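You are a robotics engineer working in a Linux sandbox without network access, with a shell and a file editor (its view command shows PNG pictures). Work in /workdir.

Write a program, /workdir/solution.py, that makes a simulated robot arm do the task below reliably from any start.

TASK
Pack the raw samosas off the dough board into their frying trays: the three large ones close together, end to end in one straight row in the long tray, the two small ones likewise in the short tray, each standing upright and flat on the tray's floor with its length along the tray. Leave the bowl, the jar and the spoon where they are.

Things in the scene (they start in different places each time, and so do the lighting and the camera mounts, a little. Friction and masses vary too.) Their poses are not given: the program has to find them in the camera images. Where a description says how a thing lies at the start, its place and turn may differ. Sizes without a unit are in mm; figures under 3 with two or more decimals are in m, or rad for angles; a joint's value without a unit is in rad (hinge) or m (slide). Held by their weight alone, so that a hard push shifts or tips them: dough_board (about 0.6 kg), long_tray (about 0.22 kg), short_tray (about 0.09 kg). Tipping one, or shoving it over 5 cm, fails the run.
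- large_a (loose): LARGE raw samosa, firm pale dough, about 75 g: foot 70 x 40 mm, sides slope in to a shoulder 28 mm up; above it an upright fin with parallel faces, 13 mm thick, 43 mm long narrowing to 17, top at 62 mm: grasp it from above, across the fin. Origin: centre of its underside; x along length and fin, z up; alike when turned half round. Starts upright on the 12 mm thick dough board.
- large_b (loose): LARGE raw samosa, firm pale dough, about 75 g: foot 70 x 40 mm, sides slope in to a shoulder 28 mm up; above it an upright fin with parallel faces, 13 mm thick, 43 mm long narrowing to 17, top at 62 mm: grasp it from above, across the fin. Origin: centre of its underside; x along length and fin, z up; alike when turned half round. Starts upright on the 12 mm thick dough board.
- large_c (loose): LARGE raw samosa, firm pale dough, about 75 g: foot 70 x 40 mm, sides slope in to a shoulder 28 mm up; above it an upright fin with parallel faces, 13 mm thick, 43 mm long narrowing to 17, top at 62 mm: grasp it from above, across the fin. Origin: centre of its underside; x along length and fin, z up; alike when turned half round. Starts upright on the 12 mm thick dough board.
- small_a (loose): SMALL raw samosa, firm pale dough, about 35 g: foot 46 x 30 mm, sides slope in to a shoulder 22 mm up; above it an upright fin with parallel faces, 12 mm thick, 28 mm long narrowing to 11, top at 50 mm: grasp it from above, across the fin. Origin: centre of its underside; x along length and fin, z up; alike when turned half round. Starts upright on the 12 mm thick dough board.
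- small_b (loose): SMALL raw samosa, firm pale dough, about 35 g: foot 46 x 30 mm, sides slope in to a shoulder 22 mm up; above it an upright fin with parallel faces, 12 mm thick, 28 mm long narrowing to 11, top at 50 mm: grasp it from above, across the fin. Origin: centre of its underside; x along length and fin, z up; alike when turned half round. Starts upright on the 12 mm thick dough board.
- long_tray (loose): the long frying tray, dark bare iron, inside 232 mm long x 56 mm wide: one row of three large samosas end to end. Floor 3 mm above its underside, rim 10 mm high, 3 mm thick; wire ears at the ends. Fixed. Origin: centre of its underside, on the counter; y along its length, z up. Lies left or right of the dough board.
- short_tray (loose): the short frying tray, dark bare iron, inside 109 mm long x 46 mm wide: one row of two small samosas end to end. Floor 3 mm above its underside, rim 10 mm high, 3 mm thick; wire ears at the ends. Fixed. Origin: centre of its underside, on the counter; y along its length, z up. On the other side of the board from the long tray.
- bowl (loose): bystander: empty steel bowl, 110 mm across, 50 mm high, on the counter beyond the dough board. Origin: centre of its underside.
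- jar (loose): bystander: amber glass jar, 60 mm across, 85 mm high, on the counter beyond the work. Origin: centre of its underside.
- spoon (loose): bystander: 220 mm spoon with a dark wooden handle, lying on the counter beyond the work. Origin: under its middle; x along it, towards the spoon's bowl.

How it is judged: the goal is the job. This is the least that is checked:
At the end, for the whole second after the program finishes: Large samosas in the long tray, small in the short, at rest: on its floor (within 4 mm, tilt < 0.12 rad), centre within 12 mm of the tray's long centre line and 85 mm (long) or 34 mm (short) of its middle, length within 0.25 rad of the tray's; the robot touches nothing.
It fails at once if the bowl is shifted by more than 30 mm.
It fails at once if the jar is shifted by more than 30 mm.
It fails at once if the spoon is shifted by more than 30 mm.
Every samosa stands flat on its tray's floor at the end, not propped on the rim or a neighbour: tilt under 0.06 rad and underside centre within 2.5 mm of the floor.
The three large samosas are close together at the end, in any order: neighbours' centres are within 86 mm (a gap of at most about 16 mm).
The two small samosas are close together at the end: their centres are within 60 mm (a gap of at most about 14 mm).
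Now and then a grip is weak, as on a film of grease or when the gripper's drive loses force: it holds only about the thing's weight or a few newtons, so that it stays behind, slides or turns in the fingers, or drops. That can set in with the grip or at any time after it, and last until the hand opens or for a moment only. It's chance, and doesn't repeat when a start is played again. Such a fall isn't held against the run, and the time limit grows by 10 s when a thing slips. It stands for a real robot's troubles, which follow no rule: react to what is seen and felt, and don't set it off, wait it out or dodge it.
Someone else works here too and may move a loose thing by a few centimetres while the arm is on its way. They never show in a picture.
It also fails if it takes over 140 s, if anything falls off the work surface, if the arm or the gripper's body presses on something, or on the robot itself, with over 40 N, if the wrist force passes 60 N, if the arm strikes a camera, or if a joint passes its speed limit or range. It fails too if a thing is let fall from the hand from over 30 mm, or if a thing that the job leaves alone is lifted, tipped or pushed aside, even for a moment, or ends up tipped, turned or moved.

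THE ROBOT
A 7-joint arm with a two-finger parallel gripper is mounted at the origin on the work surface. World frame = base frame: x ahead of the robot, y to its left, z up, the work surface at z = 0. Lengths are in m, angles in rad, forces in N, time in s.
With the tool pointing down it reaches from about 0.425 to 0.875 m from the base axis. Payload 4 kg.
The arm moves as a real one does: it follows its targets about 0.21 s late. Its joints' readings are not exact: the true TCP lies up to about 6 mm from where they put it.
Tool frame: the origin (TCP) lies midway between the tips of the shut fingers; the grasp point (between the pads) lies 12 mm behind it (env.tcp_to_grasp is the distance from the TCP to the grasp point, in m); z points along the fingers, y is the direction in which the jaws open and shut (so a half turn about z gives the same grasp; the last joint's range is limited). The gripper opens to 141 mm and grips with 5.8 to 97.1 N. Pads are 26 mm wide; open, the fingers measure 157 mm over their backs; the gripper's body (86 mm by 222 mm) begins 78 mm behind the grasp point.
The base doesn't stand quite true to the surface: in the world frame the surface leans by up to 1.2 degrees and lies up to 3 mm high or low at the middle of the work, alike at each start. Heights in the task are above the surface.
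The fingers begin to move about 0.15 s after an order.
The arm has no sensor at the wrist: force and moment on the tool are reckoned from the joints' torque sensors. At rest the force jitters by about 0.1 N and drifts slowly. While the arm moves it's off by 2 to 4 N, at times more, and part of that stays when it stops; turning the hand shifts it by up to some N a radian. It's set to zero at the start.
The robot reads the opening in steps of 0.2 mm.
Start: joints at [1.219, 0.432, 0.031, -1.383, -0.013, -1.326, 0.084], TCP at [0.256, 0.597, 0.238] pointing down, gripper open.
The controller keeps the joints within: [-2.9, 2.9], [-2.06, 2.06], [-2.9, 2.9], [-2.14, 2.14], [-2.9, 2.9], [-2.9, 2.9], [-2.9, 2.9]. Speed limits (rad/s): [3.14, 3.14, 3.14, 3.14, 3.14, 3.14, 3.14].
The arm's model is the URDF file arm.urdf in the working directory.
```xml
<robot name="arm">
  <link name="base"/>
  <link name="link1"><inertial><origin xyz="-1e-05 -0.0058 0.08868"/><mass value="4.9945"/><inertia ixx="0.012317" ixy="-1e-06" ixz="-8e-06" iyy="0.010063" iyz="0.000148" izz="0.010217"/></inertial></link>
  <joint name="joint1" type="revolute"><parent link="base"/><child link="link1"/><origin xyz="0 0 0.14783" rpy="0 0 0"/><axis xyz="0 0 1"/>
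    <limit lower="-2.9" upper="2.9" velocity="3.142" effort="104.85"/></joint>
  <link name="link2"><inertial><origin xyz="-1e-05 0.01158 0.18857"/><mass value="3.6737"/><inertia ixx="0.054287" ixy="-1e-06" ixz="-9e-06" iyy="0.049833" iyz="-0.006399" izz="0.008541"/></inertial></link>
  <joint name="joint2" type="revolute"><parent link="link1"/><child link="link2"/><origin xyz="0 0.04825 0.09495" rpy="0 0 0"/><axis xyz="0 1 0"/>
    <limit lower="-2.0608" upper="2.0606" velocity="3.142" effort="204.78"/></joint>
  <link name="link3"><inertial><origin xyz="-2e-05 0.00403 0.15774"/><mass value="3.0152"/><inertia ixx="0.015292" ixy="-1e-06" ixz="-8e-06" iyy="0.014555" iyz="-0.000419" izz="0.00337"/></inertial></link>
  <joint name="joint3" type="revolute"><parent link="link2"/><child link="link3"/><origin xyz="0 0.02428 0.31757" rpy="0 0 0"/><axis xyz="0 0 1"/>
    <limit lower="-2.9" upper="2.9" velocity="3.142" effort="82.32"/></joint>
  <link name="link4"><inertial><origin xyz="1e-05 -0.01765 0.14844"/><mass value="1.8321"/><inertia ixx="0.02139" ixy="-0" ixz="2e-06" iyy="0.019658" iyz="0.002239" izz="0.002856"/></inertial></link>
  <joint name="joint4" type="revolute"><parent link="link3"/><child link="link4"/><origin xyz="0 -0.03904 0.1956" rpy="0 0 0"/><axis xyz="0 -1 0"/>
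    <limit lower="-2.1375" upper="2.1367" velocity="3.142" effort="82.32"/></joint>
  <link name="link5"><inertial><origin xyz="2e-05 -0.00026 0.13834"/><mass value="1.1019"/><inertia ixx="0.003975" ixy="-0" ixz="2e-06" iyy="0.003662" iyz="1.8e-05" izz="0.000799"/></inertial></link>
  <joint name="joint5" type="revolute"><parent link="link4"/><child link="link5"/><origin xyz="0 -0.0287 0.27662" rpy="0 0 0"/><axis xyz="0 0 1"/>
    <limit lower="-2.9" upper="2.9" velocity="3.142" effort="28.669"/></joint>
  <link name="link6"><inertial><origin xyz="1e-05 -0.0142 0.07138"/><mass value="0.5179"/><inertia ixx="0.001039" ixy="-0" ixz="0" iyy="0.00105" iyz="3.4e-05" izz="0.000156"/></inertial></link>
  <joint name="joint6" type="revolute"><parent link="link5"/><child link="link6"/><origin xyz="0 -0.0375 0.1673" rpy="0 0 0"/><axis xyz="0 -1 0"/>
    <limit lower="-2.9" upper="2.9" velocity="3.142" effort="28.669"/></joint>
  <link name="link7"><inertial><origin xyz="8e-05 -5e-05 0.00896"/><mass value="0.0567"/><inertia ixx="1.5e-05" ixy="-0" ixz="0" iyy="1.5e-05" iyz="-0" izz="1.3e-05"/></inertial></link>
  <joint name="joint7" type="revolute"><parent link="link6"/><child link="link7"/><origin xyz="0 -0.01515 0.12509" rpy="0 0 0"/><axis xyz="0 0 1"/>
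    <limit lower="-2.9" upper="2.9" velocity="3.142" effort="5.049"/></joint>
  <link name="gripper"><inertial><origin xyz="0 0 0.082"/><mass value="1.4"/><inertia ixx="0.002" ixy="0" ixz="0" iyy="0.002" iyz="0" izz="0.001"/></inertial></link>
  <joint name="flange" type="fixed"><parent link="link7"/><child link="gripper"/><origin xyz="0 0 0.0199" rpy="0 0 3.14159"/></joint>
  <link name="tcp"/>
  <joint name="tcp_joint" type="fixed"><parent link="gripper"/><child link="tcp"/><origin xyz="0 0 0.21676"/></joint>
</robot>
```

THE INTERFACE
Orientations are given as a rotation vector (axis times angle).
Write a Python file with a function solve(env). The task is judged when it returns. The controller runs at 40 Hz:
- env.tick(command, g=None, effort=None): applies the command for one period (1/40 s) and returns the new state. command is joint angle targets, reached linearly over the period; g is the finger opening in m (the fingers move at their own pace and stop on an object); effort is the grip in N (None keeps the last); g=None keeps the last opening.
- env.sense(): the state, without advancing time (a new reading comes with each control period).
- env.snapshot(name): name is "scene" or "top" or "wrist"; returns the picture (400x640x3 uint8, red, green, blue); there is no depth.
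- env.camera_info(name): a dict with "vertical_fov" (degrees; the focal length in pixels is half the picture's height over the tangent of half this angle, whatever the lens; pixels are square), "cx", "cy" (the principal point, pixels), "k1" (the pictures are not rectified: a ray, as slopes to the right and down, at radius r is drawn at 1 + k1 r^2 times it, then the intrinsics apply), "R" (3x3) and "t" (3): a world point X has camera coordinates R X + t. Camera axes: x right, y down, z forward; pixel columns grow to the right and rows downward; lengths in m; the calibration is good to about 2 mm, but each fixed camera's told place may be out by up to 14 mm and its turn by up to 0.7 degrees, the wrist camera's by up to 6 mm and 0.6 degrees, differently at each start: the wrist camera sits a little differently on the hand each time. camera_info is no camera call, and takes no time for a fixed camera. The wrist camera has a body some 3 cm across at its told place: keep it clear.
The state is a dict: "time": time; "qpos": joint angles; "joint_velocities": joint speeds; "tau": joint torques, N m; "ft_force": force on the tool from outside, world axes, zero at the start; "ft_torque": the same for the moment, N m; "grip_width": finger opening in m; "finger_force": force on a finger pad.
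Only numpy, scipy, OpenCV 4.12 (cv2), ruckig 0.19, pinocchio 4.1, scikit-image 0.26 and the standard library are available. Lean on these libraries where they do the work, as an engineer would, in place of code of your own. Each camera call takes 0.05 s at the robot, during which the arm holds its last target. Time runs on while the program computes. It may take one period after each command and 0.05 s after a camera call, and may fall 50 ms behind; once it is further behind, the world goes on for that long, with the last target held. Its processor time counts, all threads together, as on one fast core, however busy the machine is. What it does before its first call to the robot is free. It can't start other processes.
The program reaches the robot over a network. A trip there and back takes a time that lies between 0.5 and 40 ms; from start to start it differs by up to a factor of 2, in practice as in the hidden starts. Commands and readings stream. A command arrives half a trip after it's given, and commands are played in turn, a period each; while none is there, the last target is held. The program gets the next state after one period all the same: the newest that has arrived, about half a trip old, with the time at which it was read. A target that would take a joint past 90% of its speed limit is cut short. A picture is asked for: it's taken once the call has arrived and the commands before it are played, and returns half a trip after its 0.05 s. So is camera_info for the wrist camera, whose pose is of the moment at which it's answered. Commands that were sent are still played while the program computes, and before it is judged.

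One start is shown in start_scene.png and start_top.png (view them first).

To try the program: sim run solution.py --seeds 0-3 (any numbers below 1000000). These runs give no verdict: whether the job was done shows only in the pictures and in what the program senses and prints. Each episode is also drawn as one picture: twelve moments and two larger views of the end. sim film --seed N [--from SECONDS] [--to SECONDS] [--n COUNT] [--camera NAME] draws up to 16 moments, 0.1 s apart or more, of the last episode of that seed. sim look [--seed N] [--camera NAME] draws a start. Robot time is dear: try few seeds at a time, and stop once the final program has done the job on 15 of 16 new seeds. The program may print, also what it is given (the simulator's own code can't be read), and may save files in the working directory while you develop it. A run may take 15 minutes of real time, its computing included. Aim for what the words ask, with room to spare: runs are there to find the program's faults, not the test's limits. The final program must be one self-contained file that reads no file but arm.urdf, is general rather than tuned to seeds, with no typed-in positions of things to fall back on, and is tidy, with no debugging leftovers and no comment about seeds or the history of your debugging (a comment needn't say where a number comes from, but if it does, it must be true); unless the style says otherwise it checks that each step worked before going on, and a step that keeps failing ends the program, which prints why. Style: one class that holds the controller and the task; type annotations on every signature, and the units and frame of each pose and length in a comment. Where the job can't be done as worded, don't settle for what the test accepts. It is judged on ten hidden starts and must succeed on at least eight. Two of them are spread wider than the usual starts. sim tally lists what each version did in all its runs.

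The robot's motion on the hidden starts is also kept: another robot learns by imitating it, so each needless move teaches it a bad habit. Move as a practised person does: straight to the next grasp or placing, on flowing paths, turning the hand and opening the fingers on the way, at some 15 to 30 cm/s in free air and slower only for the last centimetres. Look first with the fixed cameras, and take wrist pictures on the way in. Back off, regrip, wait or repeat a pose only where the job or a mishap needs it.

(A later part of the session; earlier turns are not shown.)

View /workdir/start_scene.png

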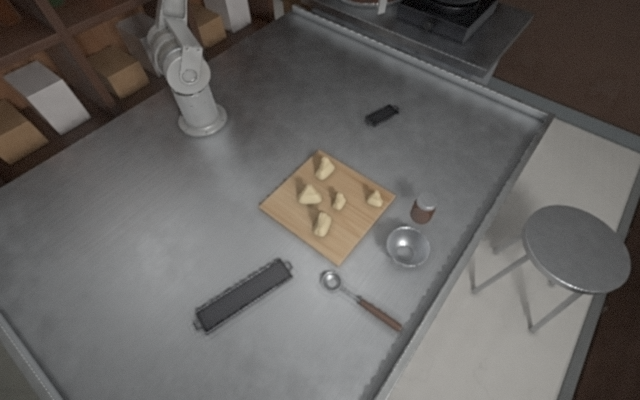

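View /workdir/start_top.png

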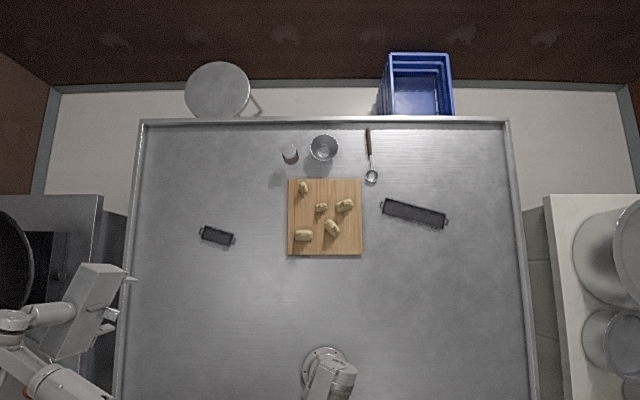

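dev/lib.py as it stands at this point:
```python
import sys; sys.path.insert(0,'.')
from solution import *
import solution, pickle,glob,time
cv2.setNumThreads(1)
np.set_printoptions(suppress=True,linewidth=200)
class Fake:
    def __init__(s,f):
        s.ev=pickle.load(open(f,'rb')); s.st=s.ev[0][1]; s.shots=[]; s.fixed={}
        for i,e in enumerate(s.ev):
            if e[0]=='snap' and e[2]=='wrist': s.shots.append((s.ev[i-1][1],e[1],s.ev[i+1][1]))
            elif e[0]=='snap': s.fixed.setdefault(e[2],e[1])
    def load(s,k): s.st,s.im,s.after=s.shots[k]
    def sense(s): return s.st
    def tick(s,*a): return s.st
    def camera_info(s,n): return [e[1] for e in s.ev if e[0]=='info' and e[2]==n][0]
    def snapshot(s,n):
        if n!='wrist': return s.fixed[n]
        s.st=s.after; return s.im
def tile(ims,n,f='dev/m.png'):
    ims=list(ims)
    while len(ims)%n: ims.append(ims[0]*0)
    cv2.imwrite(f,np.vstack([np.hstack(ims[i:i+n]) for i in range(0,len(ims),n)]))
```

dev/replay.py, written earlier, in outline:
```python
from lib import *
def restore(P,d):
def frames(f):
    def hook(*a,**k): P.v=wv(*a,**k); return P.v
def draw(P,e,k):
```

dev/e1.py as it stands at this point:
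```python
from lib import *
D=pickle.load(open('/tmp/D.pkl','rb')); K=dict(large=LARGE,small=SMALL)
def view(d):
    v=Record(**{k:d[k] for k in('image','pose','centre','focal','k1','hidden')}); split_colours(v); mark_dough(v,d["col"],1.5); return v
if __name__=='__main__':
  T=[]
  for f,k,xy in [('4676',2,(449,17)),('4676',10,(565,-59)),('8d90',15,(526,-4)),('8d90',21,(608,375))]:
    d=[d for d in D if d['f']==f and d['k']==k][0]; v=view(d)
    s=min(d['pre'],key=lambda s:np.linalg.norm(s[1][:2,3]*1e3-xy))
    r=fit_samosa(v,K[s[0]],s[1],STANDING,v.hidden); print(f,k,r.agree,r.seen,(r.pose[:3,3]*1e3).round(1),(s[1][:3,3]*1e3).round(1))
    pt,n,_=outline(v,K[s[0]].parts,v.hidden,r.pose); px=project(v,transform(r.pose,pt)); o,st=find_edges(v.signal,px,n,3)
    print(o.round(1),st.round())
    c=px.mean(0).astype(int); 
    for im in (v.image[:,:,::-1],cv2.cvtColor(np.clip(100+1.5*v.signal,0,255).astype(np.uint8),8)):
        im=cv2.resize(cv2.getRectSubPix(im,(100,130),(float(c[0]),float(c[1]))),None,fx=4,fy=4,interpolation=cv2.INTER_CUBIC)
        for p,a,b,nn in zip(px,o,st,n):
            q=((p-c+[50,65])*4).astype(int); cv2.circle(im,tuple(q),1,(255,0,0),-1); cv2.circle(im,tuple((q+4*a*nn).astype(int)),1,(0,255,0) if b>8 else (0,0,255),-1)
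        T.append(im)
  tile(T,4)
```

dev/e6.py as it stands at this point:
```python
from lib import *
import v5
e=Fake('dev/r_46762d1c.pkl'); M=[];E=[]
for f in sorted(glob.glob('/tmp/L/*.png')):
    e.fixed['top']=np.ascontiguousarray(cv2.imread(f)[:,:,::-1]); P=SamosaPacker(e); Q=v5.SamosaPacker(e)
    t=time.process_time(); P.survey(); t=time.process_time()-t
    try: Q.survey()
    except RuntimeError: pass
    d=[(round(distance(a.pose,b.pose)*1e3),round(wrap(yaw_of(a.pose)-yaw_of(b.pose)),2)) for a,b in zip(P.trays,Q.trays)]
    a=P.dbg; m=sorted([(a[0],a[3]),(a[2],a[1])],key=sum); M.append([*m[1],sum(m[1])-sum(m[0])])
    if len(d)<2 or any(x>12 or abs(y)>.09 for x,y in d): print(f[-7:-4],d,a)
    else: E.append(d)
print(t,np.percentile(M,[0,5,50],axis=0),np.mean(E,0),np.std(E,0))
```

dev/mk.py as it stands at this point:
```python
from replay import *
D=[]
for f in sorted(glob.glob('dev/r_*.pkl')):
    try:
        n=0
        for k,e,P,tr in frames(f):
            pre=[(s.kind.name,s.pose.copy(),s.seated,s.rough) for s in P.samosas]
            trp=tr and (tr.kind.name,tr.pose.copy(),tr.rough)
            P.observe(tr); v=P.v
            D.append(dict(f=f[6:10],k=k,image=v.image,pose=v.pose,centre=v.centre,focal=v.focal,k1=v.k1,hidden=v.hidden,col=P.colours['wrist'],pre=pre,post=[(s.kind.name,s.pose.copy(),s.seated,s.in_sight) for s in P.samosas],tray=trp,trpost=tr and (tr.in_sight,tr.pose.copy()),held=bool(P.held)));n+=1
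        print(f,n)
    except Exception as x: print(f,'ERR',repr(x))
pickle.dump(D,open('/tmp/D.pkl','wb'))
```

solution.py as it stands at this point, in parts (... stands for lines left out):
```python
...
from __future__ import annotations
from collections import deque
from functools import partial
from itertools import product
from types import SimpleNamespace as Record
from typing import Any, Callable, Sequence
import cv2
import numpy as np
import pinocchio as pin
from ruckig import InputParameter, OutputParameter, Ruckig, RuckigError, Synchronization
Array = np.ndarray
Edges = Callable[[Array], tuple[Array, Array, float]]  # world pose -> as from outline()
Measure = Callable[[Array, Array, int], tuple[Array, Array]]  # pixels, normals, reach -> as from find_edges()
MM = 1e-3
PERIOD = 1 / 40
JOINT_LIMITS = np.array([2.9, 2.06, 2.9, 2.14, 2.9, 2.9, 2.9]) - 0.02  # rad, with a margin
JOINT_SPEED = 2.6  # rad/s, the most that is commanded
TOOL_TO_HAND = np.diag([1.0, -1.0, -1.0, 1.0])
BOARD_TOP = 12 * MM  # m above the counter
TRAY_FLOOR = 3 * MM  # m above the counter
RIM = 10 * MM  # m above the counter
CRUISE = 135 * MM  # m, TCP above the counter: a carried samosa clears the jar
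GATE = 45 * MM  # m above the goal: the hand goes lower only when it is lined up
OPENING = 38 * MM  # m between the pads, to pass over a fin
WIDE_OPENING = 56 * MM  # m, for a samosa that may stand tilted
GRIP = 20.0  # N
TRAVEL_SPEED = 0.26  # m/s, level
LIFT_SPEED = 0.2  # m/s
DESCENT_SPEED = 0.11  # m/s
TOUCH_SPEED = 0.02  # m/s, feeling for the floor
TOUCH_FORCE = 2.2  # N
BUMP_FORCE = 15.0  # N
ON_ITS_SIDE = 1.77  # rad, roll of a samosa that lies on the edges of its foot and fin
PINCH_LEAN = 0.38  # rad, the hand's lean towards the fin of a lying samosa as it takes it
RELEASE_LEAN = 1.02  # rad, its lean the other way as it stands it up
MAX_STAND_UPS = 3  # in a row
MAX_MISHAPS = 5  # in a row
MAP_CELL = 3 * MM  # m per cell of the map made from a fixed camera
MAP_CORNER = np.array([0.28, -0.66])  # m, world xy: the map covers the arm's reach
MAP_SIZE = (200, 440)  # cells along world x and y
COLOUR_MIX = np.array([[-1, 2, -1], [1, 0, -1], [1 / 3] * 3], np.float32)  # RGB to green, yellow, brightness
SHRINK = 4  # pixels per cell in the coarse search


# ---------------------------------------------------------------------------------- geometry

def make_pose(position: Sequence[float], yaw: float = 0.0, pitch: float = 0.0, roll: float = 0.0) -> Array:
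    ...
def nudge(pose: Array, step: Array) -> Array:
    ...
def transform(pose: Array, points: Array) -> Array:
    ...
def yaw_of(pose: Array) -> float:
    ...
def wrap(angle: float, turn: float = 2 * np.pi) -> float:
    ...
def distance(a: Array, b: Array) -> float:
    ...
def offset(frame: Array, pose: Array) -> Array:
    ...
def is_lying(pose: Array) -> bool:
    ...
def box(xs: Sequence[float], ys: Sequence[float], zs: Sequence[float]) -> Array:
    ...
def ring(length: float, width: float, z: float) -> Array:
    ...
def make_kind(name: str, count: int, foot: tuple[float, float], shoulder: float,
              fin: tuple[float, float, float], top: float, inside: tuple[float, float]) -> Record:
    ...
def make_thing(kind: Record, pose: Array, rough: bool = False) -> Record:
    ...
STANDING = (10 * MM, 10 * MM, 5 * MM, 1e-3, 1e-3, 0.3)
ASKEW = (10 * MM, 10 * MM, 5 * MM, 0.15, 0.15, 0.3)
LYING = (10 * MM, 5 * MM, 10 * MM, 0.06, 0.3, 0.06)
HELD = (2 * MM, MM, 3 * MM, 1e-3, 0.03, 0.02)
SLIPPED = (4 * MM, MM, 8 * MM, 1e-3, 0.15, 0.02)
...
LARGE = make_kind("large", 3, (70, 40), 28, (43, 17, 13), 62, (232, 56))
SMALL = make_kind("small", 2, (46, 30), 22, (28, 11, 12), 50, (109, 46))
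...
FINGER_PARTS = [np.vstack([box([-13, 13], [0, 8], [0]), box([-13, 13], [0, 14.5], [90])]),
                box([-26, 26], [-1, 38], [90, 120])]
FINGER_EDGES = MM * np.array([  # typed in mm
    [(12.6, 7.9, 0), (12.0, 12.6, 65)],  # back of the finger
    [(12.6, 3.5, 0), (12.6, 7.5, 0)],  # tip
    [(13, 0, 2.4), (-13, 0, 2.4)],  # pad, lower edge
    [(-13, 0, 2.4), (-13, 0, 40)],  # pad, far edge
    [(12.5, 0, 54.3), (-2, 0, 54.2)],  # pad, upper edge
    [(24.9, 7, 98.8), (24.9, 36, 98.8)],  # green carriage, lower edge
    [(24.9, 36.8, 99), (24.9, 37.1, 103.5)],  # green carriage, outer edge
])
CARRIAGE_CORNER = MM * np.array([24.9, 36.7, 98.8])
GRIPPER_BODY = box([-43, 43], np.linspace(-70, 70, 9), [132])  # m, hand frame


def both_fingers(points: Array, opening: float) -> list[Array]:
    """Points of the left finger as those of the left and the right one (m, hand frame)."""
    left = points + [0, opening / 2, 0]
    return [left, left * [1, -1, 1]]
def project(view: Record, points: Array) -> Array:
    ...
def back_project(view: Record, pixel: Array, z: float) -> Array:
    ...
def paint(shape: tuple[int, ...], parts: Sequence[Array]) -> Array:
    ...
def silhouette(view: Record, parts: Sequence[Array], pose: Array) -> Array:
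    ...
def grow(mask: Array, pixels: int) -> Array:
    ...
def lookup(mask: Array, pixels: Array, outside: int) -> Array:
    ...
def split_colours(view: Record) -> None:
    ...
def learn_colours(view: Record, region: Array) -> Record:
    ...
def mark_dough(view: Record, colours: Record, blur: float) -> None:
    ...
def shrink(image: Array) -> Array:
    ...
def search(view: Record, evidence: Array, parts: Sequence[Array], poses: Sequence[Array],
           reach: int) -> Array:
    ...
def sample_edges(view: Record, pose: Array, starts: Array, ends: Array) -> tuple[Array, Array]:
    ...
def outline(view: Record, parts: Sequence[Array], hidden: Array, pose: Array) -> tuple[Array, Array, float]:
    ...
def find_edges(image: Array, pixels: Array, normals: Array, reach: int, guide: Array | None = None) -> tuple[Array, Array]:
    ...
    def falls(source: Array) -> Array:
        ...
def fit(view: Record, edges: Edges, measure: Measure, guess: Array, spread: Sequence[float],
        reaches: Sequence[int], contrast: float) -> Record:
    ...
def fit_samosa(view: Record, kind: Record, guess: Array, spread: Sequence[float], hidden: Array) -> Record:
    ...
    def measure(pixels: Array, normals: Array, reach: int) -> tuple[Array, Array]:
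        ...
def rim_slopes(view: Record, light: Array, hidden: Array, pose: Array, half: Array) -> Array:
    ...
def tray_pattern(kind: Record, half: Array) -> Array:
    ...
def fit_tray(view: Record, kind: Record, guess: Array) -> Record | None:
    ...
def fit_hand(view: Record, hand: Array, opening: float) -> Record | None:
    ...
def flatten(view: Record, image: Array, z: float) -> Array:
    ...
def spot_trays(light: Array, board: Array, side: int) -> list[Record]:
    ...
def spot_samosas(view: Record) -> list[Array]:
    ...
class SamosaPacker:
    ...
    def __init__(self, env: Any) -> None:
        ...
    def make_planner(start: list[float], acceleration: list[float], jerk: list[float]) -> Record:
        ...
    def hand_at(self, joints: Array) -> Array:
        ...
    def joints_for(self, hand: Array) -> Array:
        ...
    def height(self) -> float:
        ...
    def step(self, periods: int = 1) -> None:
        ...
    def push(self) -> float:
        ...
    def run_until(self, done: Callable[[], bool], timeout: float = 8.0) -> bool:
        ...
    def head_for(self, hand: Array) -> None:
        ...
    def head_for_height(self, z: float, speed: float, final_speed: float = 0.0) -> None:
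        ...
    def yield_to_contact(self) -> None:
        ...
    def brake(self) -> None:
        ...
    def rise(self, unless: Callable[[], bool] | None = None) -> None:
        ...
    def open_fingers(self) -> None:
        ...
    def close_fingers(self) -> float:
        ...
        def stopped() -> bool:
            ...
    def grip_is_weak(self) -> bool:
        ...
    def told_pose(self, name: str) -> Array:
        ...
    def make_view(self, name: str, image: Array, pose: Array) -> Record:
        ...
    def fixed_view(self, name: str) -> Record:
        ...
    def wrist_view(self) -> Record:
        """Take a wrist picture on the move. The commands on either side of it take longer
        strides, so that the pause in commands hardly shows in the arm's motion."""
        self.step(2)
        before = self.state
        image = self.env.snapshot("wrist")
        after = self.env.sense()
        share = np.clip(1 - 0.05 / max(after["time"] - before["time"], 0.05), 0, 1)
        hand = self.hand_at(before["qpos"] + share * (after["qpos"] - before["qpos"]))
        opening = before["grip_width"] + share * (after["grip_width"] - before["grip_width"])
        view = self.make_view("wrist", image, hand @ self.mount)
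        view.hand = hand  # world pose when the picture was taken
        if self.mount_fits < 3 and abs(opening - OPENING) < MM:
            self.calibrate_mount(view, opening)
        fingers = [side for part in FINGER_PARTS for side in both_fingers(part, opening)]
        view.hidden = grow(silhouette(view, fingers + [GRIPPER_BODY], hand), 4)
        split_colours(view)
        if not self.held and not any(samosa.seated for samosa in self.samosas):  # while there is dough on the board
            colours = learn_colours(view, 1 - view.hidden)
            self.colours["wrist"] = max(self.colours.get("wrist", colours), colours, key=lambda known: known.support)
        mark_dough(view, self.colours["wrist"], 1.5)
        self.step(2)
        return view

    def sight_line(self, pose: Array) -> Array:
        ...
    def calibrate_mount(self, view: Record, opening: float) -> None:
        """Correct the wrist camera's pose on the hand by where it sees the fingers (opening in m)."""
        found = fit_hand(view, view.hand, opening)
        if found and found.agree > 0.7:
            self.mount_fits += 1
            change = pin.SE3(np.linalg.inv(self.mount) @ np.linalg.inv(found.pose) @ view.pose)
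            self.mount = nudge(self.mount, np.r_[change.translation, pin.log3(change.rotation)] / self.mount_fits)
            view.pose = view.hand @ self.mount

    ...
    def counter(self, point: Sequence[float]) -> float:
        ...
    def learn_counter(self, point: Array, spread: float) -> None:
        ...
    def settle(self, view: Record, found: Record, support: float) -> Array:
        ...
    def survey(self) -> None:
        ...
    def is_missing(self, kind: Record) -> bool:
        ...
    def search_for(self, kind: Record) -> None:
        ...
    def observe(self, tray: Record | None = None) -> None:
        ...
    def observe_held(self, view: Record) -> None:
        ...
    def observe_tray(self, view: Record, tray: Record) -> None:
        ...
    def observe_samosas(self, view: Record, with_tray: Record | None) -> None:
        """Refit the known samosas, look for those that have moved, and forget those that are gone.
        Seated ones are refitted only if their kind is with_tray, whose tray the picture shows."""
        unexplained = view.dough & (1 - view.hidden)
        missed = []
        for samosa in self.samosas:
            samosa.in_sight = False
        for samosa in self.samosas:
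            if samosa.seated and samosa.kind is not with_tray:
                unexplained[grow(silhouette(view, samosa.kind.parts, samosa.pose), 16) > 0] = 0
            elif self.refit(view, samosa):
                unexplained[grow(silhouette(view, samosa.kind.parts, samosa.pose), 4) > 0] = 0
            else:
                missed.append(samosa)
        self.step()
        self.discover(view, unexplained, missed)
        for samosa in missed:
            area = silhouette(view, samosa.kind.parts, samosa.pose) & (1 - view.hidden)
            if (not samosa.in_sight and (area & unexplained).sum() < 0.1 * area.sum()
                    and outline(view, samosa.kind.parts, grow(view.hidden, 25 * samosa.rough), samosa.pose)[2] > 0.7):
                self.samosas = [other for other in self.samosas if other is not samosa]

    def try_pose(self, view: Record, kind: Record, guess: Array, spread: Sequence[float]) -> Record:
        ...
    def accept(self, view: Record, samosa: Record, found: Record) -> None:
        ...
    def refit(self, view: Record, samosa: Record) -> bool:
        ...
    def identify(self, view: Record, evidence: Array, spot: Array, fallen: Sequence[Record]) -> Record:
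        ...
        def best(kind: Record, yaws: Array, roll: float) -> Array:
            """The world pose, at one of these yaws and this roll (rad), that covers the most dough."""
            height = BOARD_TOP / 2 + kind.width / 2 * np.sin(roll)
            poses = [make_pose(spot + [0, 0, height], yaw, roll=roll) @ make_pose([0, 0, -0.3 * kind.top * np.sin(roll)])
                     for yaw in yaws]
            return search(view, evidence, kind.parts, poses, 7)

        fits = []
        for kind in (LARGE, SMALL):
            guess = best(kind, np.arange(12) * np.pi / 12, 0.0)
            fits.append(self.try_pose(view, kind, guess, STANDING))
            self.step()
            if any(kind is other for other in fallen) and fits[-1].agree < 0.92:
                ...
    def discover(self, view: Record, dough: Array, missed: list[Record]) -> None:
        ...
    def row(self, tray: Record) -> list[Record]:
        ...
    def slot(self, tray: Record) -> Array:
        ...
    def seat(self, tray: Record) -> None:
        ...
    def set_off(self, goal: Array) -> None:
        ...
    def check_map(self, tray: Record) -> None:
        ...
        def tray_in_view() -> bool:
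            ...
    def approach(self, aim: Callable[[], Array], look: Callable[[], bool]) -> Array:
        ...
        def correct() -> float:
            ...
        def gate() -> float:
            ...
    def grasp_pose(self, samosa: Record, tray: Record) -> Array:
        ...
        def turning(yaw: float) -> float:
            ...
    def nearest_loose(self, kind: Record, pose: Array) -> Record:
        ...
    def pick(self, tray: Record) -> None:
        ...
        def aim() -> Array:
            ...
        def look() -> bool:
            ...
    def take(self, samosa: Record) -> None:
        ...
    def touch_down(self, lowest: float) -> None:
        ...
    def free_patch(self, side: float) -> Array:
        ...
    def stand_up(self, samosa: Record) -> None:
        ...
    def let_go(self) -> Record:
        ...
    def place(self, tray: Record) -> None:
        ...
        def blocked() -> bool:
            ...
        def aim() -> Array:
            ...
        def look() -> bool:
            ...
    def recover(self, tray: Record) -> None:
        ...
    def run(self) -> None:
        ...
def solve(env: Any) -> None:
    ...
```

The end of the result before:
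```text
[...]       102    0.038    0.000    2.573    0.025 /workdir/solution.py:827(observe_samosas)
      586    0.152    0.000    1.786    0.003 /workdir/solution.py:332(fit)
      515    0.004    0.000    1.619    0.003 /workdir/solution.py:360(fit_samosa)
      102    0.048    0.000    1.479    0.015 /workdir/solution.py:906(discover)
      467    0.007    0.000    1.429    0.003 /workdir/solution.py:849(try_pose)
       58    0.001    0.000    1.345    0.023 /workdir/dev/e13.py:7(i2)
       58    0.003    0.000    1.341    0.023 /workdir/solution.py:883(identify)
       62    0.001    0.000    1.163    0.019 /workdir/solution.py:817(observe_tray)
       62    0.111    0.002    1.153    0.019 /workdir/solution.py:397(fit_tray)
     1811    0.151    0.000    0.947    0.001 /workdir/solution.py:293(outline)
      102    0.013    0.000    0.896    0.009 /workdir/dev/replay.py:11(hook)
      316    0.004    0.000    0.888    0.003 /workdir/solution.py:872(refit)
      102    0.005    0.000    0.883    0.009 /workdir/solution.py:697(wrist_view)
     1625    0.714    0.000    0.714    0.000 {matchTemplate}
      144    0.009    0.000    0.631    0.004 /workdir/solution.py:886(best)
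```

```bash
cd /workdir && python3 - <<'E'
s=open('solution.py').read()
def rep(a,b):
    global s
    assert s.count(a)==1,a
    s=s.replace(a,b)
rep('''            if samosa.seated and samosa.kind is not with_tray:
''','''            if samosa.seated and (samosa.kind is not with_tray
                                  or outline(view, samosa.kind.parts, view.hidden, samosa.pose)[2] < 0.55):
''')
rep('''Seated ones are refitted only if their kind is with_tray, whose tray the picture shows."""''','''Seated ones are refitted only if well in view and of the kind with_tray, whose tray the picture shows."""''')
rep("for other in fallen) and fits[-1].agree < 0.92:","for other in fallen) and fits[-1].agree < 0.92 and fits[-1].seen > 0.4:")
open('solution.py','w').write(s)
E
awk 'length>122{print FNR": "length}' solution.py; sed -n 205,262p solution.py; sed -n 395,500p solution.py
```

```text
237: 128
313: 123
365: 125
411: 125
445: 124
500: 125
868: 125
918: 125
964: 131


def grow(mask: Array, pixels: int) -> Array:
    """The mask, wider by some pixels all round."""
    return cv2.dilate(mask, np.ones((2 * pixels + 1,) * 2, np.uint8))


def lookup(mask: Array, pixels: Array, outside: int) -> Array:
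    """Whether the mask is set at some pixels, with a given value beyond its border."""
    return cv2.remap(mask, pixels[None].astype(np.float32), None, cv2.INTER_NEAREST, borderValue=outside)[0] > 0


def split_colours(view: Record) -> None:
    """Add to a view its brightness, its smoothed colour channels and a mask of warm colour."""
    green, yellow, view.light = cv2.split(cv2.transform(view.image.astype(np.float32), COLOUR_MIX))
    view.green, view.yellow = (cv2.GaussianBlur(channel, (5, 5), 1.0) for channel in (green, yellow))
    view.soft_light = cv2.GaussianBlur(view.light, (9, 9), 1.8)
    view.warm = (view.yellow > 0.16 * view.soft_light + 4).astype(np.uint8) & (1 - view.hidden)


def learn_colours(view: Record, region: Array) -> Record:
    """From a masked region of a view that takes in the board: the line, of green against yellow per
    unit of brightness, on which steel and wood lie, and by how much dough is greener than that."""
    chosen = region[::3, ::3] > 0
    green, yellow, light = (channel[::3, ::3][chosen] for channel in (view.green, view.yellow, view.soft_light))
    warm = yellow > 0.28 * light + 4
    if warm.sum() < 200:
        return Record(slope=0.0, level=0.0, contrast=0.1, support=0)
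    tints = np.c_[yellow, green] / (light[:, None] + 1)
    wood, steel = np.median(tints[warm], 0), np.median(tints[~warm], 0) if warm.mean() < 0.95 else np.zeros(2)
    slope = float((wood[1] - steel[1]) / (wood[0] - steel[0]))
    level, dough = np.percentile(tints[warm] @ [-slope, 1], [45, 97])
    return Record(slope=slope, level=float(level), contrast=float(np.clip(dough - level, 0.035, 0.12)), support=int(warm.sum()))


def mark_dough(view: Record, colours: Record, blur: float) -> None:
    """Add to a view a signal that is zero on steel and wood, in light or shade, and about equal
    to the brightness on dough, with a blur (pixels) against noise; and a mask of dough, which
    includes all of any warm patch that is largely dough."""
    plain = colours.slope * view.yellow + colours.level * view.soft_light
    view.signal = cv2.GaussianBlur((view.green - plain) / colours.contrast, (0, 0), blur)
    share = view.warm * view.signal / (view.soft_light + 5)
    plank = cv2.medianBlur(np.clip(128 + 100 * shrink(share), 0, 255).astype(np.uint8), 41)  # the wood's own tint varies
    share -= (cv2.resize(plank, share.shape[::-1]).astype(np.float32) - 128) / 100
    view.dough = view.warm & cv2.morphologyEx((share > 0.42).astype(np.uint8), cv2.MORPH_CLOSE, np.ones((7, 7), np.uint8))
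    count, labels, stats, _ = cv2.connectedComponentsWithStats(view.warm)
    off_board = np.bincount(labels[view.dough > 0], minlength=count) > 0.4 * stats[:, cv2.CC_STAT_AREA]
    view.dough |= off_board[labels]


def shrink(image: Array) -> Array:
    """The image at the coarse search's scale."""
    return cv2.resize(image.astype(np.float32), None, fx=1 / SHRINK, fy=1 / SHRINK, interpolation=cv2.INTER_AREA)


def search(view: Record, evidence: Array, parts: Sequence[Array], poses: Sequence[Array],
           reach: int) -> Array:
    """Slide a shape by up to reach cells from each of some world poses. Returns the world pose at


def fit_tray(view: Record, kind: Record, guess: Array) -> Record | None:
    """Find a tray within some centimetres of a world pose. Shadows blur its outline, so this goes
    by the whole pattern of rim and ears, and last by the edge where the dark wall meets the rim."""
    hidden = view.hidden | grow(view.warm, 3)
    light = np.log(view.light + 8)
    half, reach = np.ceil(kind.inside / 2 / MM).astype(int) + [18, 5], 60  # mm
    across = rim_slopes(view, cv2.medianBlur(light, 5), hidden, guess, half + reach)[::2, :, 1]
    rows, columns = np.nonzero(abs(across) > 0.5)
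    turns = np.linspace(-0.4, 0.4, 81)
    sharpness = np.array([np.square(np.bincount((columns - 2 * rows * np.tan(turn) + 200).astype(int),
                                                across[rows, columns])).sum() for turn in turns])
    shifts = np.arange(-reach, reach + 1)  # mm
    toll = 0.3 * np.hypot(*np.meshgrid(shifts, shifts)) + np.clip(6 * abs(shifts[:, None]) - 12, 0, 20)
    matches = []
    for index in {np.argmax(sharpness * (abs(turns) < limit)) for limit in (0.035, 0.125, 1)}:  # brushed steel has lines too
        turned = guess @ make_pose([0, 0, 0], turns[index])
        slopes = rim_slopes(view, light, hidden, turned, half + reach)
        scores = cv2.matchTemplate(np.dstack([slopes, abs(slopes[..., 0])]), tray_pattern(kind, half), cv2.TM_CCORR)
        _, score, _, (column, row) = cv2.minMaxLoc(scores - toll)
        matches.append((score, turned @ make_pose(MM * np.array([shifts[row], shifts[column], 0]))))
    score, guess = max(matches, key=lambda match: match[0])
    found = fit(view, partial(outline, view, [kind.rim], hidden), partial(find_edges, -light), guess,
                [MM, MM, 2 * MM, 1e-3, 1e-3, 0.02], (2, 2), 0.1)
    return found if score > 90 and found.agree > 0.55 and found.seen > 0.15 else None


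def fit_hand(view: Record, hand: Array, opening: float) -> Record | None:
    """Where the picture shows the hand (opening in m), whose world pose would be this if the camera sat as assumed."""
    grey = np.median(view.image[-25:, ::8], axis=(0, 1)) + 1  # the gripper's body
    red, green, blue = cv2.split(cv2.blur(view.image.astype(np.float32), (5, 3)) / grey.astype(np.float32))
    patches = green > 1.05 * np.maximum(red, blue) + 0.005
    patches[:280] = False
    _, labels, stats, _ = cv2.connectedComponentsWithStats(patches.astype(np.uint8))
    largest = sorted(1 + np.argsort(-stats[1:, cv2.CC_STAT_AREA])[:2], key=lambda label: stats[label, 0])
    if len(largest) < 2:
        return None
    corners = []
    for label, side in zip(largest, (1, -1)):
        rows, columns = np.nonzero(labels == label)
        nearest = np.argmin(side * columns + 3 * rows)
        corners.append((columns[nearest], rows[nearest]))
    model = np.array(both_fingers(CARRIAGE_CORNER, opening))
    drawn = [project(view, transform(hand, model + shift)).ravel() for shift in MM * np.eye(4, 3, -1)]
    shift = np.linalg.lstsq((drawn[1:] - drawn[0]).T, np.ravel(corners) - drawn[0], rcond=None)[0]
    if np.linalg.norm(shift) > 14:
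        return None
    lines = np.vstack(both_fingers(FINGER_EDGES, opening))
    return fit(view, lambda pose: (*sample_edges(view, pose, lines[:, 0], lines[:, 1]), 1.0),
               partial(find_edges, view.image), hand @ make_pose(MM * shift), [4 * MM] * 3 + [0.008] * 3, (6, 4, 3, 2), 8.0)


def flatten(view: Record, image: Array, z: float) -> Array:
    """An image from a fixed camera as a map of the world plane at height z (m)."""
    xy = MAP_CORNER + MAP_CELL * np.moveaxis(np.indices(MAP_SIZE), 0, -1)
    pixels = project(view, np.dstack([xy, np.full(MAP_SIZE, z)]))
    return cv2.remap(image, pixels.astype(np.float32), None, cv2.INTER_LINEAR, borderMode=cv2.BORDER_REPLICATE)


def spot_trays(light: Array, board: Array, side: int) -> list[Record]:
    """In a map of log brightness, to the left (side 1) or right (-1) of the board (world xy, m): for
    the long and the short tray, the world pose and score of the best dark rectangle of its size."""
    size = 200  # cells
    middle = (board + [0, 0.36 * side] - MAP_CORNER) / MAP_CELL
    x, y = MAP_CORNER[:, None, None] + MAP_CELL * np.indices(MAP_SIZE) - board[:, None, None]
    beside = ((abs(x) < 0.2) & (side * y > 0.17)).astype(np.uint8)
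    found = [Record(kind=kind, pose=None, score=-np.inf) for kind in (LARGE, SMALL)]
    for turn in np.linspace(-0.7, 0.7, 25):
        to_map = np.array([[np.cos(turn), np.sin(turn)], [-np.sin(turn), np.cos(turn)]])
        to_map = np.c_[to_map, middle[::-1] - to_map @ [size / 2, size / 2]]
        turned, allowed = (cv2.warpAffine(image, to_map, (size, size), flags=cv2.WARP_INVERSE_MAP | cv2.INTER_LINEAR,
                                          borderMode=cv2.BORDER_REPLICATE) for image in (light, beside))
        along, across = (np.tanh(0.04 * cv2.Sobel(turned, cv2.CV_32F, dx, 1 - dx, ksize=5)) for dx in (1, 0))
        for tray in found:
            length, width = np.round((tray.kind.inside / 2 + 5 * MM) / MAP_CELL).astype(int)  # halves, in cells
            ends, flanks = cv2.blur(along, (3, 2 * width - 3)), cv2.blur(across, (2 * length - 3, 1))
            edges = [sign * np.roll(slopes, -sign * cells, axis) for sign in (1, -1)
                     for slopes, cells, axis in ((ends, length, 1), (flanks, width, 0))]
            _, score, _, cell = cv2.minMaxLoc(np.minimum.reduce(edges) + sum(edges) / 4, allowed)
            if score > tray.score:
                xy = MAP_CORNER + MAP_CELL * (to_map @ [*cell, 1])[::-1]
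                tray.score, tray.pose = score, make_pose([*xy, 0], side * np.pi / 2 + turn)
    return found


def spot_samosas(view: Record) -> list[Array]:
    """Rough world poses of the lumps of dough that a fixed camera sees, the largest first."""
    warm = cv2.blur(view.warm.astype(np.float32), (3, 3))
    dough = flatten(view, warm * np.maximum(view.signal / (view.soft_light + 10), -0.2), 0.03)
    peaks = (cv2.GaussianBlur(dough, (0, 0), 3) - cv2.GaussianBlur(dough, (0, 0), 9)) * flatten(view, warm, 0.03)
    light = np.log(flatten(view, view.light, 0.03) + 8)
    inner = cv2.erode(flatten(view, view.warm, 0.03), np.ones((7, 7), np.uint8)).astype(np.float32)
    shading = inner * abs(cv2.GaussianBlur(light, (0, 0), 0.7) - cv2.GaussianBlur(light, (0, 0), 2))
    relief = cv2.GaussianBlur(shading, (0, 0), 4) / (cv2.GaussianBlur(inner, (0, 0), 4) + 0.01)
    peaks *= np.clip((relief - 0.015) / 0.02, 0, 1)  # a pale patch of wood has none
    cells = np.moveaxis(np.indices(MAP_SIZE), 0, -1)
    lumps = []
    while peaks.max() > 0.1 and len(lumps) < 8:
        row, column = np.unravel_index(np.argmax(peaks), MAP_SIZE)
        window = np.s_[max(row - 17, 0):row + 18, max(column - 17, 0):column + 18]
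        _, labels = cv2.connectedComponents((peaks[window] > 0.25 * peaks[row, column]).astype(np.uint8))
        lump = labels == labels[min(row, 17), min(column, 17)]
        xy, weight = MAP_CORNER + MAP_CELL * cells[window][lump], peaks[window][lump]
        axis = np.linalg.eigh(np.cov(xy.T, aweights=weight, ddof=0))[1][:, 1]
        lumps.append((float(weight.sum()), make_pose([*np.average(xy, 0, weight), BOARD_TOP], np.arctan2(axis[1], axis[0]))))
```

```bash
cd /workdir && cp solution.py dev/v7.py && python3 - <<'E'
s=open('solution.py').read()
def rep(a,b):
    global s
    assert s.count(a)==1,a
    s=s.replace(a,b)
rep("MAP_CORNER = np.array([0.28, -0.66])","MAP_CORNER = np.array([0.22, -0.66])")
rep("MAP_SIZE = (200, 440)","MAP_SIZE = (220, 440)")
rep("(abs(x) < 0.2) &","(abs(x) < 0.25) &")
rep('''    return Record(slope=slope, level=float(level), contrast=float(np.clip(dough - level, 0.035, 0.12)), support=int(warm.sum()))
''','''    contrast = float(np.clip(dough - level, 0.035, 0.12))
    return Record(slope=slope, level=float(level), contrast=contrast, support=int(warm.sum()))
''')
rep('''    for index in {np.argmax(sharpness * (abs(turns) < limit)) for limit in (0.035, 0.125, 1)}:  # brushed steel has lines too
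''','''    # Brushed steel has straight lines too, so the best turns near the guess are tried as well as the best of all.
    for index in {np.argmax(sharpness * (abs(turns) < limit)) for limit in (0.035, 0.125, 1)}:
''')
open('solution.py','w').write(s)
E
cat > dev/e6.py <<'E'
from lib import *
import v7
e=Fake('dev/r_46762d1c.pkl'); n=0
for f in sorted(glob.glob('/tmp/L/*.png')):
    e.fixed['top']=np.ascontiguousarray(cv2.imread(f)[:,:,::-1]); P=SamosaPacker(e); Q=v7.SamosaPacker(e)
    t=time.process_time(); P.survey(); t=time.process_time()-t; Q.survey()
    d=[round(distance(a.pose,b.pose)*1e3) for a,b in zip(P.trays+P.samosas,Q.trays+Q.samosas)]
    if max(d)>8 or len(d)<7: print(f,d)
print(t)
E
python3 dev/e6.py
cat > dev/e14.py <<'E'
from replay import *
for f in sorted(glob.glob('dev/r_*.pkl')):
    o=[]
    for k,e,P,tr in frames(f):
        if abs(e.st['grip_width']-OPENING)>MM: continue
        P.mount_fits=0; m=np.linalg.inv(P.hand_at(e.ev[0][1]['qpos']))@P.told_pose('wrist'); P.mount=m
        def cal(v,op):
            r=fit_hand(v,v.hand,op); o.append('-' if r is None else '%.2f'%r.agree+'(%.0f,%.0f,%.0f)'%tuple((np.linalg.inv(v.hand)@r.pose)[:3,3]*1e3))
        P.calibrate_mount=cal; P.wrist_view()
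        if len(o)>=8: break
    print(f[6:10],*o)
E
python3 dev/e14.py
```

```text
/tmp/L/240.png [0, 0, 93, 93, 0, 0, 0]
0.11000511700000004
1444 - 0.97(-1,-3,1) 0.98(-0,-3,1) - - 0.99(-1,-3,1) 0.97(-0,-3,1) 0.98(-1,-3,1)
15ac 0.94(0,0,-5) 0.98(0,-0,-5) 0.98(0,-0,-6) 0.99(0,-0,-6) 0.79(0,-1,-4) - - -
21bb - - - - - - - -
2e97 0.95(-1,-2,3) 0.97(-1,-2,3) 0.97(-1,-2,4) 0.96(-1,-2,4) 0.96(-1,-2,4) 1.00(-1,-2,4) 0.91(-1,-2,3) 0.96(-1,-2,3)
3384 0.98(-3,2,0) - 0.98(-3,2,1) 0.96(-3,2,1) 0.96(-2,2,1) 0.98(-3,2,1) 0.96(-3,2,0) -
4676 0.96(-3,-3,-1) 0.90(-3,-3,-1) 0.94(-3,-3,-1) 0.94(-3,-3,-1) 0.94(-3,-3,-1) 0.94(-4,-3,-1) 0.97(-4,-3,-1) 0.98(-4,-3,-1)
6134 - - - 0.93(-3,4,0) 0.92(-3,4,0) - - -
899a 0.84(-5,-1,-1) 0.98(-5,-1,-1) 0.96(-5,-1,-2) 0.95(-5,-1,-1) 0.99(-5,-1,-2) 0.95(-5,-1,-2) 0.98(-5,-1,-2) 0.98(-6,-1,-2)
8d90 0.83(-5,0,0) 0.92(-4,1,0) 0.95(-4,1,-0) - - - - -
8ebf 0.92(3,-2,-3) - - - 0.94(3,-2,-3) 0.91(3,-2,-3) - -
9076 0.85(-4,-0,1) 0.97(-4,-0,1) 0.97(-4,-0,1) 0.98(-4,-0,1) 0.99(-3,-0,1) 0.94(-4,-0,1) 0.96(-4,-0,1) 0.96(-4,-0,1)
9637 0.98(-4,-2,1) 0.99(-4,-2,1) 0.99(-4,-2,1) 0.97(-4,-2,1) 0.89(-4,-2,1) 0.95(-4,-2,1) 0.91(-4,-2,1) 0.89(-5,-2,1)
98f1 0.98(-1,-0,2) 0.98(-1,0,2) 0.96(-1,0,2) 0.96(-1,0,2) 0.96(-1,-0,2) 0.97(-1,0,2) - 0.97(-1,0,2)
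c0e2 0.99(-4,4,-4) 0.98(-4,4,-4) 0.96(-4,4,-4) 0.99(-5,4,-4) 0.89(-4,4,-3) 0.83(-4,4,-3) 0.96(-4,4,-4) 0.95(-4,4,-3)
d18e 0.85(-4,-1,1) 0.98(-4,-1,1) 0.94(-4,-1,1) 0.98(-3,-1,1) 0.97(-4,-1,1) 0.99(-4,-1,1) 0.96(-3,-1,1) 0.99(-4,-1,1)
f35a 0.95(-1,1,1) 0.96(-1,1,0) 0.98(-1,1,1) 0.99(-1,1,1) 0.99(-1,1,1) 0.99(-2,1,1) 0.98(-1,1,1) 0.98(-2,1,1)
```

```bash
cd /workdir && cat > dev/e15.py <<'E'
from e1 import *
T=[]
for f,k in (('21bb',0),('21bb',2),('21bb',3),('6134',0),('6134',2),('8d90',7),('1444',0),('8ebf',2)):
    im=[d for d in D if d['f']==f and d['k']==k][0]['image']
    grey = np.median(im[-25:, ::8], axis=(0, 1)) + 1
    r,g,b=cv2.split(cv2.blur(im.astype(np.float32),(5,3))/grey.astype(np.float32)); p=g>1.05*np.maximum(r,b)+.005
    T+=[im[270:,:,::-1],cv2.cvtColor(p[270:].astype(np.uint8)*255,8)]
tile(T,2)
E
python3 dev/e15.py
```

View /workdir/dev/m.png

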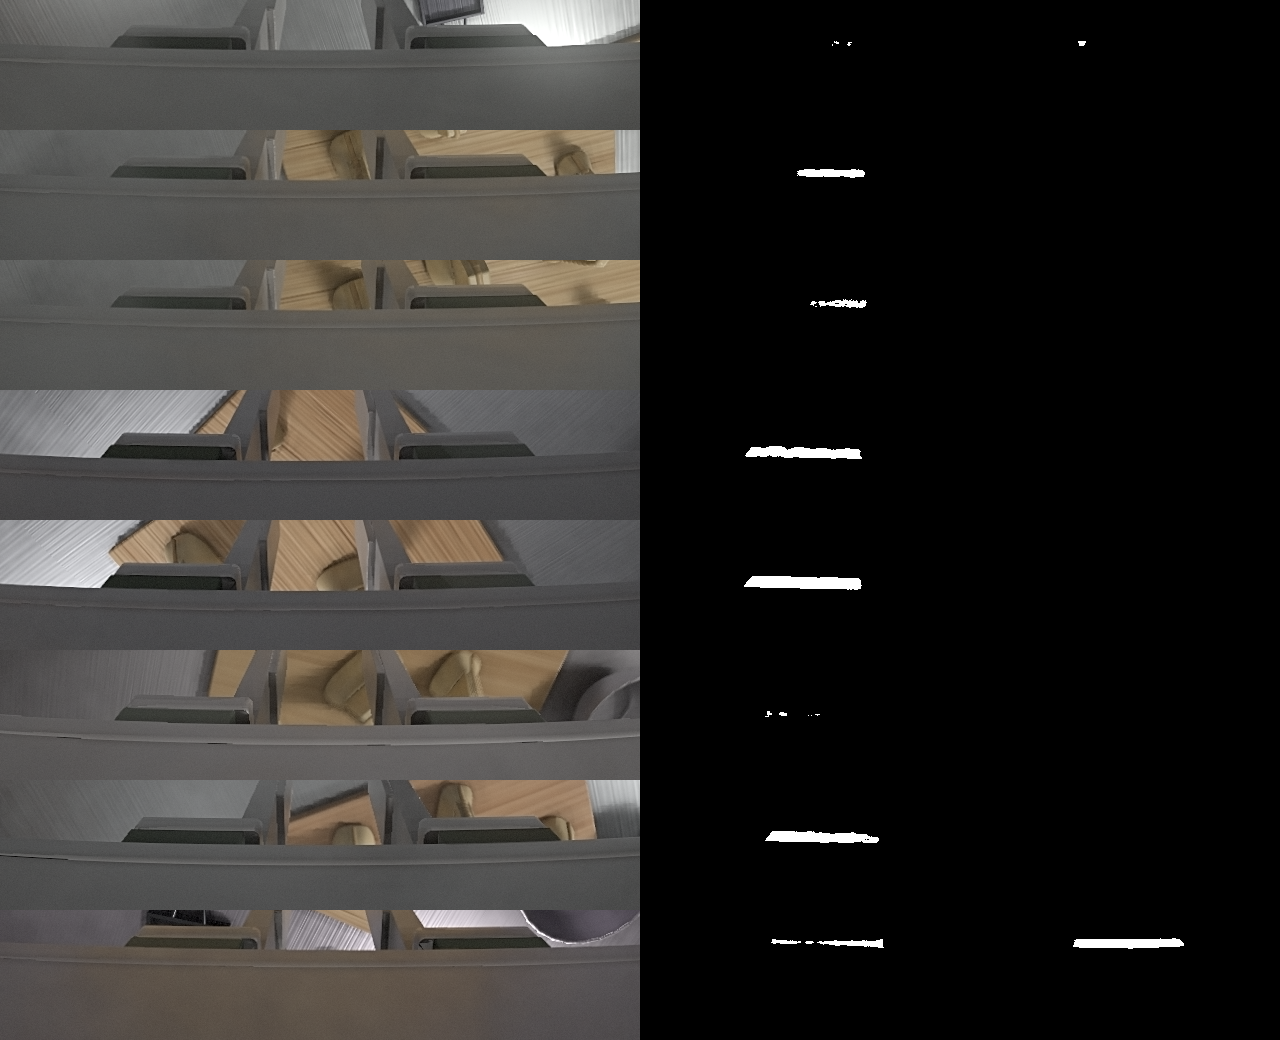

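```bash
cd /workdir && python3 - <<'E'
s=open('solution.py').read()
def rep(a,b):
    global s
    assert s.count(a)==1,a
    s=s.replace(a,b)
def cut(a,b,new):
    global s
    i=s.index(a); j=s.index(b,i); s=s[:i]+new+s[j:]
cut("def fit_hand(","def flatten(",'''def fit_hand(view: Record, hand: Array, opening: float) -> Record:
    """Fit the fingers' edges (opening in m). The hand would be at the given world pose if the camera sat as assumed."""
    lines = np.vstack(both_fingers(FINGER_EDGES, opening))
    points, normals = (column[::2] for column in sample_edges(view, hand, lines[:, 0], lines[:, 1]))
    drawn = project(view, transform(hand, points + MM * np.eye(4, 3, -1)[:, None])).astype(np.float32)
    shifts = box(range(-8, 9), range(-8, 9), np.arange(-7.5, 8, 1.5)).astype(np.float32)  # m, hand frame
    grid = drawn[0] + np.tensordot(shifts / MM, drawn[1:] - drawn[0], 1)
    light = cv2.GaussianBlur(np.log(view.image[..., 1].astype(np.float32) + 8), (0, 0), 1.2)
    slopes = sum(cv2.remap(cv2.Sobel(light, cv2.CV_32F, 1 - axis, axis), grid, None, cv2.INTER_NEAREST)
                 * normals[:, axis].astype(np.float32) for axis in (0, 1))
    shift = shifts[np.argmax(np.minimum(abs(slopes), 0.5).sum(1))]
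    return fit(view, lambda pose: (*sample_edges(view, pose, lines[:, 0], lines[:, 1]), 1.0),
               partial(find_edges, view.image), hand @ make_pose(shift), [4 * MM] * 3 + [0.008] * 3, (5, 4, 3, 2), 8.0)


''')
rep("CARRIAGE_CORNER = MM * np.array([24.9, 36.7, 98.8])\n","")
rep("if found and found.agree > 0.7:\n            self.mount_fits","if found.agree > 0.85:\n            self.mount_fits")
open('solution.py','w').write(s)
E
sed -i "s/r=fit_hand(v,v.hand,op);/t=time.process_time(); r=fit_hand(v,v.hand,op); TT.append(time.process_time()-t);/; s/^for f in sorted/TT=[]\nfor f in sorted/" dev/e14.py; echo "print(np.mean(TT))" >> dev/e14.py; python3 dev/e14.py
```

```text
1444 0.93(-1,-3,1) 0.97(-1,-3,1) 0.98(-0,-3,1) 0.98(-0,-3,1) 0.98(-1,-3,1) 0.99(-1,-3,1) 0.98(-0,-3,1) 0.97(-1,-3,1)
15ac 0.94(0,0,-5) 0.97(0,-0,-5) 0.98(0,-0,-6) 0.99(0,-0,-6) 0.94(0,-0,-5) 0.96(0,-0,-6) 1.00(0,-0,-5) 1.00(0,-0,-5)
21bb 0.97(1,1,-1) 0.98(1,1,-1) 0.93(1,1,-0) 0.97(1,1,-1) 0.93(1,1,-1) 0.97(2,1,-0) 0.95(2,1,-1) 0.93(1,1,-1)
2e97 0.96(-1,-2,3) 0.97(-1,-2,3) 0.97(-1,-2,4) 0.96(-1,-2,4) 0.96(-1,-2,4) 1.00(-1,-2,4) 0.91(-1,-2,3) 0.96(-1,-2,3)
3384 0.98(-3,2,1) 0.97(-2,2,1) 0.98(-3,2,1) 0.96(-3,2,1) 0.95(-2,2,1) 0.98(-3,2,1) 0.96(-3,2,1) 0.97(-3,2,0)
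4676 0.96(-3,-3,-1) 0.91(-3,-3,-1) 0.94(-4,-3,-1) 0.94(-3,-3,-1) 0.93(-3,-3,-1) 0.95(-4,-3,-1) 0.97(-4,-3,-1) 0.98(-4,-3,-1)
6134 0.90(-3,4,0) 0.98(-3,4,0) 0.98(-3,4,0) 0.94(-3,4,0) 0.92(-3,4,0) 0.90(-3,4,0) 0.94(-3,4,0) 0.97(-3,4,0)
899a 0.85(-5,-1,-1) 0.98(-5,-1,-1) 0.96(-5,-1,-1) 0.95(-5,-1,-1) 0.99(-5,-1,-2) 0.96(-5,-1,-2) 0.98(-5,-1,-2) 0.98(-6,-1,-2)
8d90 0.84(-5,0,0) 0.93(-4,1,0) 0.95(-4,1,0) 0.94(-4,0,-0) 0.94(-5,1,0) 0.95(-5,0,-0) 0.97(-5,0,0) 0.97(-5,0,0)
8ebf 0.92(3,-2,-3) 0.94(3,-1,-3) 0.95(3,-2,-3) 0.98(3,-2,-3) 0.95(3,-2,-3) 0.91(3,-2,-3) 0.98(3,-2,-3) 0.98(3,-2,-3)
9076 0.83(-4,-0,1) 0.96(-4,-0,1) 0.97(-4,-0,1) 0.98(-4,-0,1) 0.99(-3,-0,1) 0.95(-4,-0,1) 0.96(-4,-0,1) 0.96(-3,-0,1)
9637 0.98(-4,-2,1) 0.98(-4,-2,1) 1.00(-4,-2,1) 0.96(-4,-2,1) 0.91(-4,-2,1) 0.95(-4,-2,1) 0.91(-4,-2,1) 0.89(-5,-2,1)
98f1 0.98(-1,-0,2) 0.98(-1,0,2) 0.96(-1,0,2) 0.96(-1,0,2) 0.96(-1,-0,2) 0.97(-1,0,2) 0.96(-1,0,2) 0.97(-1,0,2)
c0e2 0.98(-4,4,-4) 0.97(-4,4,-4) 0.96(-4,4,-4) 0.99(-5,4,-4) 0.89(-4,4,-3) 0.83(-4,4,-3) 0.95(-4,4,-4) 0.95(-4,4,-3)
d18e 0.85(-4,-1,1) 0.98(-4,-1,1) 0.94(-4,-1,1) 0.98(-3,-1,1) 0.97(-4,-1,1) 0.99(-4,-1,1) 0.96(-3,-1,1) 0.99(-4,-1,1)
f35a 0.81(-0,2,7) 0.96(-1,1,1) 0.98(-1,1,1) 0.99(-1,1,1) 0.99(-1,1,1) 0.98(-2,1,1) 0.99(-1,1,1) 0.97(-2,1,1)
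0.030426514148437497
```

```bash
cd /workdir && python3 - <<'E'
s=open('solution.py').read()
def rep(a,b):
    global s
    assert s.count(a)==1,a
    s=s.replace(a,b)
rep("(column[::2] for column in sample_edges","(column[::4] for column in sample_edges")
rep("np.arange(-7.5, 8, 1.5)","range(-8, 9, 2)")
rep("            self.calibrate_mount(view, opening)\n","            self.calibrate_mount(view, opening)\n            self.step()\n")
rep("if found.agree > 0.85:\n            self.mount_fits","if found.agree > 0.87:\n            self.mount_fits")
open('solution.py','w').write(s)
E
python3 dev/e14.py
```

```text
1444 0.93(-1,-3,1) 0.97(-1,-3,1) 0.99(-0,-3,1) 0.97(-0,-3,1) 0.98(-1,-3,1) 0.99(-1,-3,1) 0.97(-0,-3,1) 0.97(-1,-3,1)
15ac 0.80(3,1,5) 0.98(0,-0,-5) 0.98(0,-0,-6) 0.99(0,-0,-6) 0.95(0,-0,-5) 0.96(0,-0,-5) 1.00(0,-0,-6) 1.00(0,-0,-5)
21bb 0.97(1,1,-1) 0.98(1,1,-1) 0.95(1,1,-1) 0.97(1,1,-1) 0.93(1,1,-1) 0.97(2,1,-0) 0.96(2,1,-1) 0.93(1,1,-1)
2e97 0.96(-1,-2,3) 0.97(-1,-2,3) 0.97(-1,-2,4) 0.96(-1,-2,4) 0.95(-1,-2,4) 1.00(-1,-2,4) 0.91(-1,-2,3) 0.96(-1,-2,3)
3384 0.98(-3,2,1) 0.97(-2,2,1) 0.98(-3,2,1) 0.96(-3,2,1) 0.95(-2,2,1) 0.98(-3,2,1) 0.97(-3,2,1) 0.97(-3,2,0)
4676 0.96(-3,-3,-1) 0.89(-3,-3,-1) 0.94(-3,-3,-1) 0.94(-3,-3,-1) 0.94(-3,-3,-1) 0.95(-4,-3,-1) 0.97(-3,-3,-1) 0.98(-4,-3,-1)
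6134 0.91(-4,4,0) 0.98(-3,4,0) 0.98(-3,4,0) 0.93(-3,4,0) 0.92(-3,4,0) 0.90(-3,4,0) 0.94(-3,4,0) 0.97(-3,4,0)
899a 0.83(-5,-1,-1) 0.98(-5,-1,-1) 0.97(-5,-1,-2) 0.84(-4,-1,6) 0.99(-5,-1,-2) 0.96(-5,-1,-2) 0.98(-5,-1,-2) 0.98(-6,-1,-2)
8d90 0.84(-5,0,0) 0.93(-4,1,0) 0.95(-4,1,0) 0.94(-4,0,-0) 0.94(-5,1,0) 0.95(-5,0,0) 0.98(-5,0,0) 0.97(-5,0,0)
8ebf 0.93(3,-2,-3) 0.94(3,-1,-3) 0.96(3,-2,-3) 0.98(3,-2,-3) 0.95(3,-2,-3) 0.91(3,-2,-3) 0.98(3,-2,-3) 0.98(3,-2,-3)
9076 0.83(-4,-0,1) 0.97(-4,-0,1) 0.96(-4,-0,1) 0.98(-4,-0,1) 0.98(-3,-0,1) 0.94(-4,-0,1) 0.96(-3,-0,1) 0.97(-3,-0,1)
9637 0.98(-4,-2,1) 0.99(-4,-2,1) 1.00(-4,-2,1) 0.97(-4,-2,1) 0.90(-4,-2,1) 0.95(-4,-2,1) 0.91(-4,-2,1) 0.89(-5,-2,1)
98f1 0.97(-1,-0,2) 0.98(-1,0,2) 0.97(-1,0,2) 0.96(-1,0,2) 0.96(-1,-0,2) 0.97(-1,0,2) 0.96(-1,0,2) 0.97(-1,0,2)
c0e2 0.98(-4,4,-4) 0.97(-4,4,-4) 0.96(-4,4,-4) 0.99(-5,4,-4) 0.88(-4,4,-3) 0.84(-4,4,-3) 0.95(-4,4,-4) 0.95(-4,4,-3)
d18e 0.85(-4,-1,1) 0.98(-4,-1,1) 0.94(-4,-1,1) 0.98(-3,-1,1) 0.97(-4,-1,1) 0.99(-4,-1,1) 0.96(-3,-1,1) 0.99(-4,-1,1)
f35a 0.81(-0,2,7) 0.96(-1,1,1) 0.98(-1,1,1) 1.00(-1,1,1) 0.99(-1,1,1) 0.99(-2,1,1) 0.98(-1,1,1) 0.98(-2,1,1)
0.005119076085937498
```

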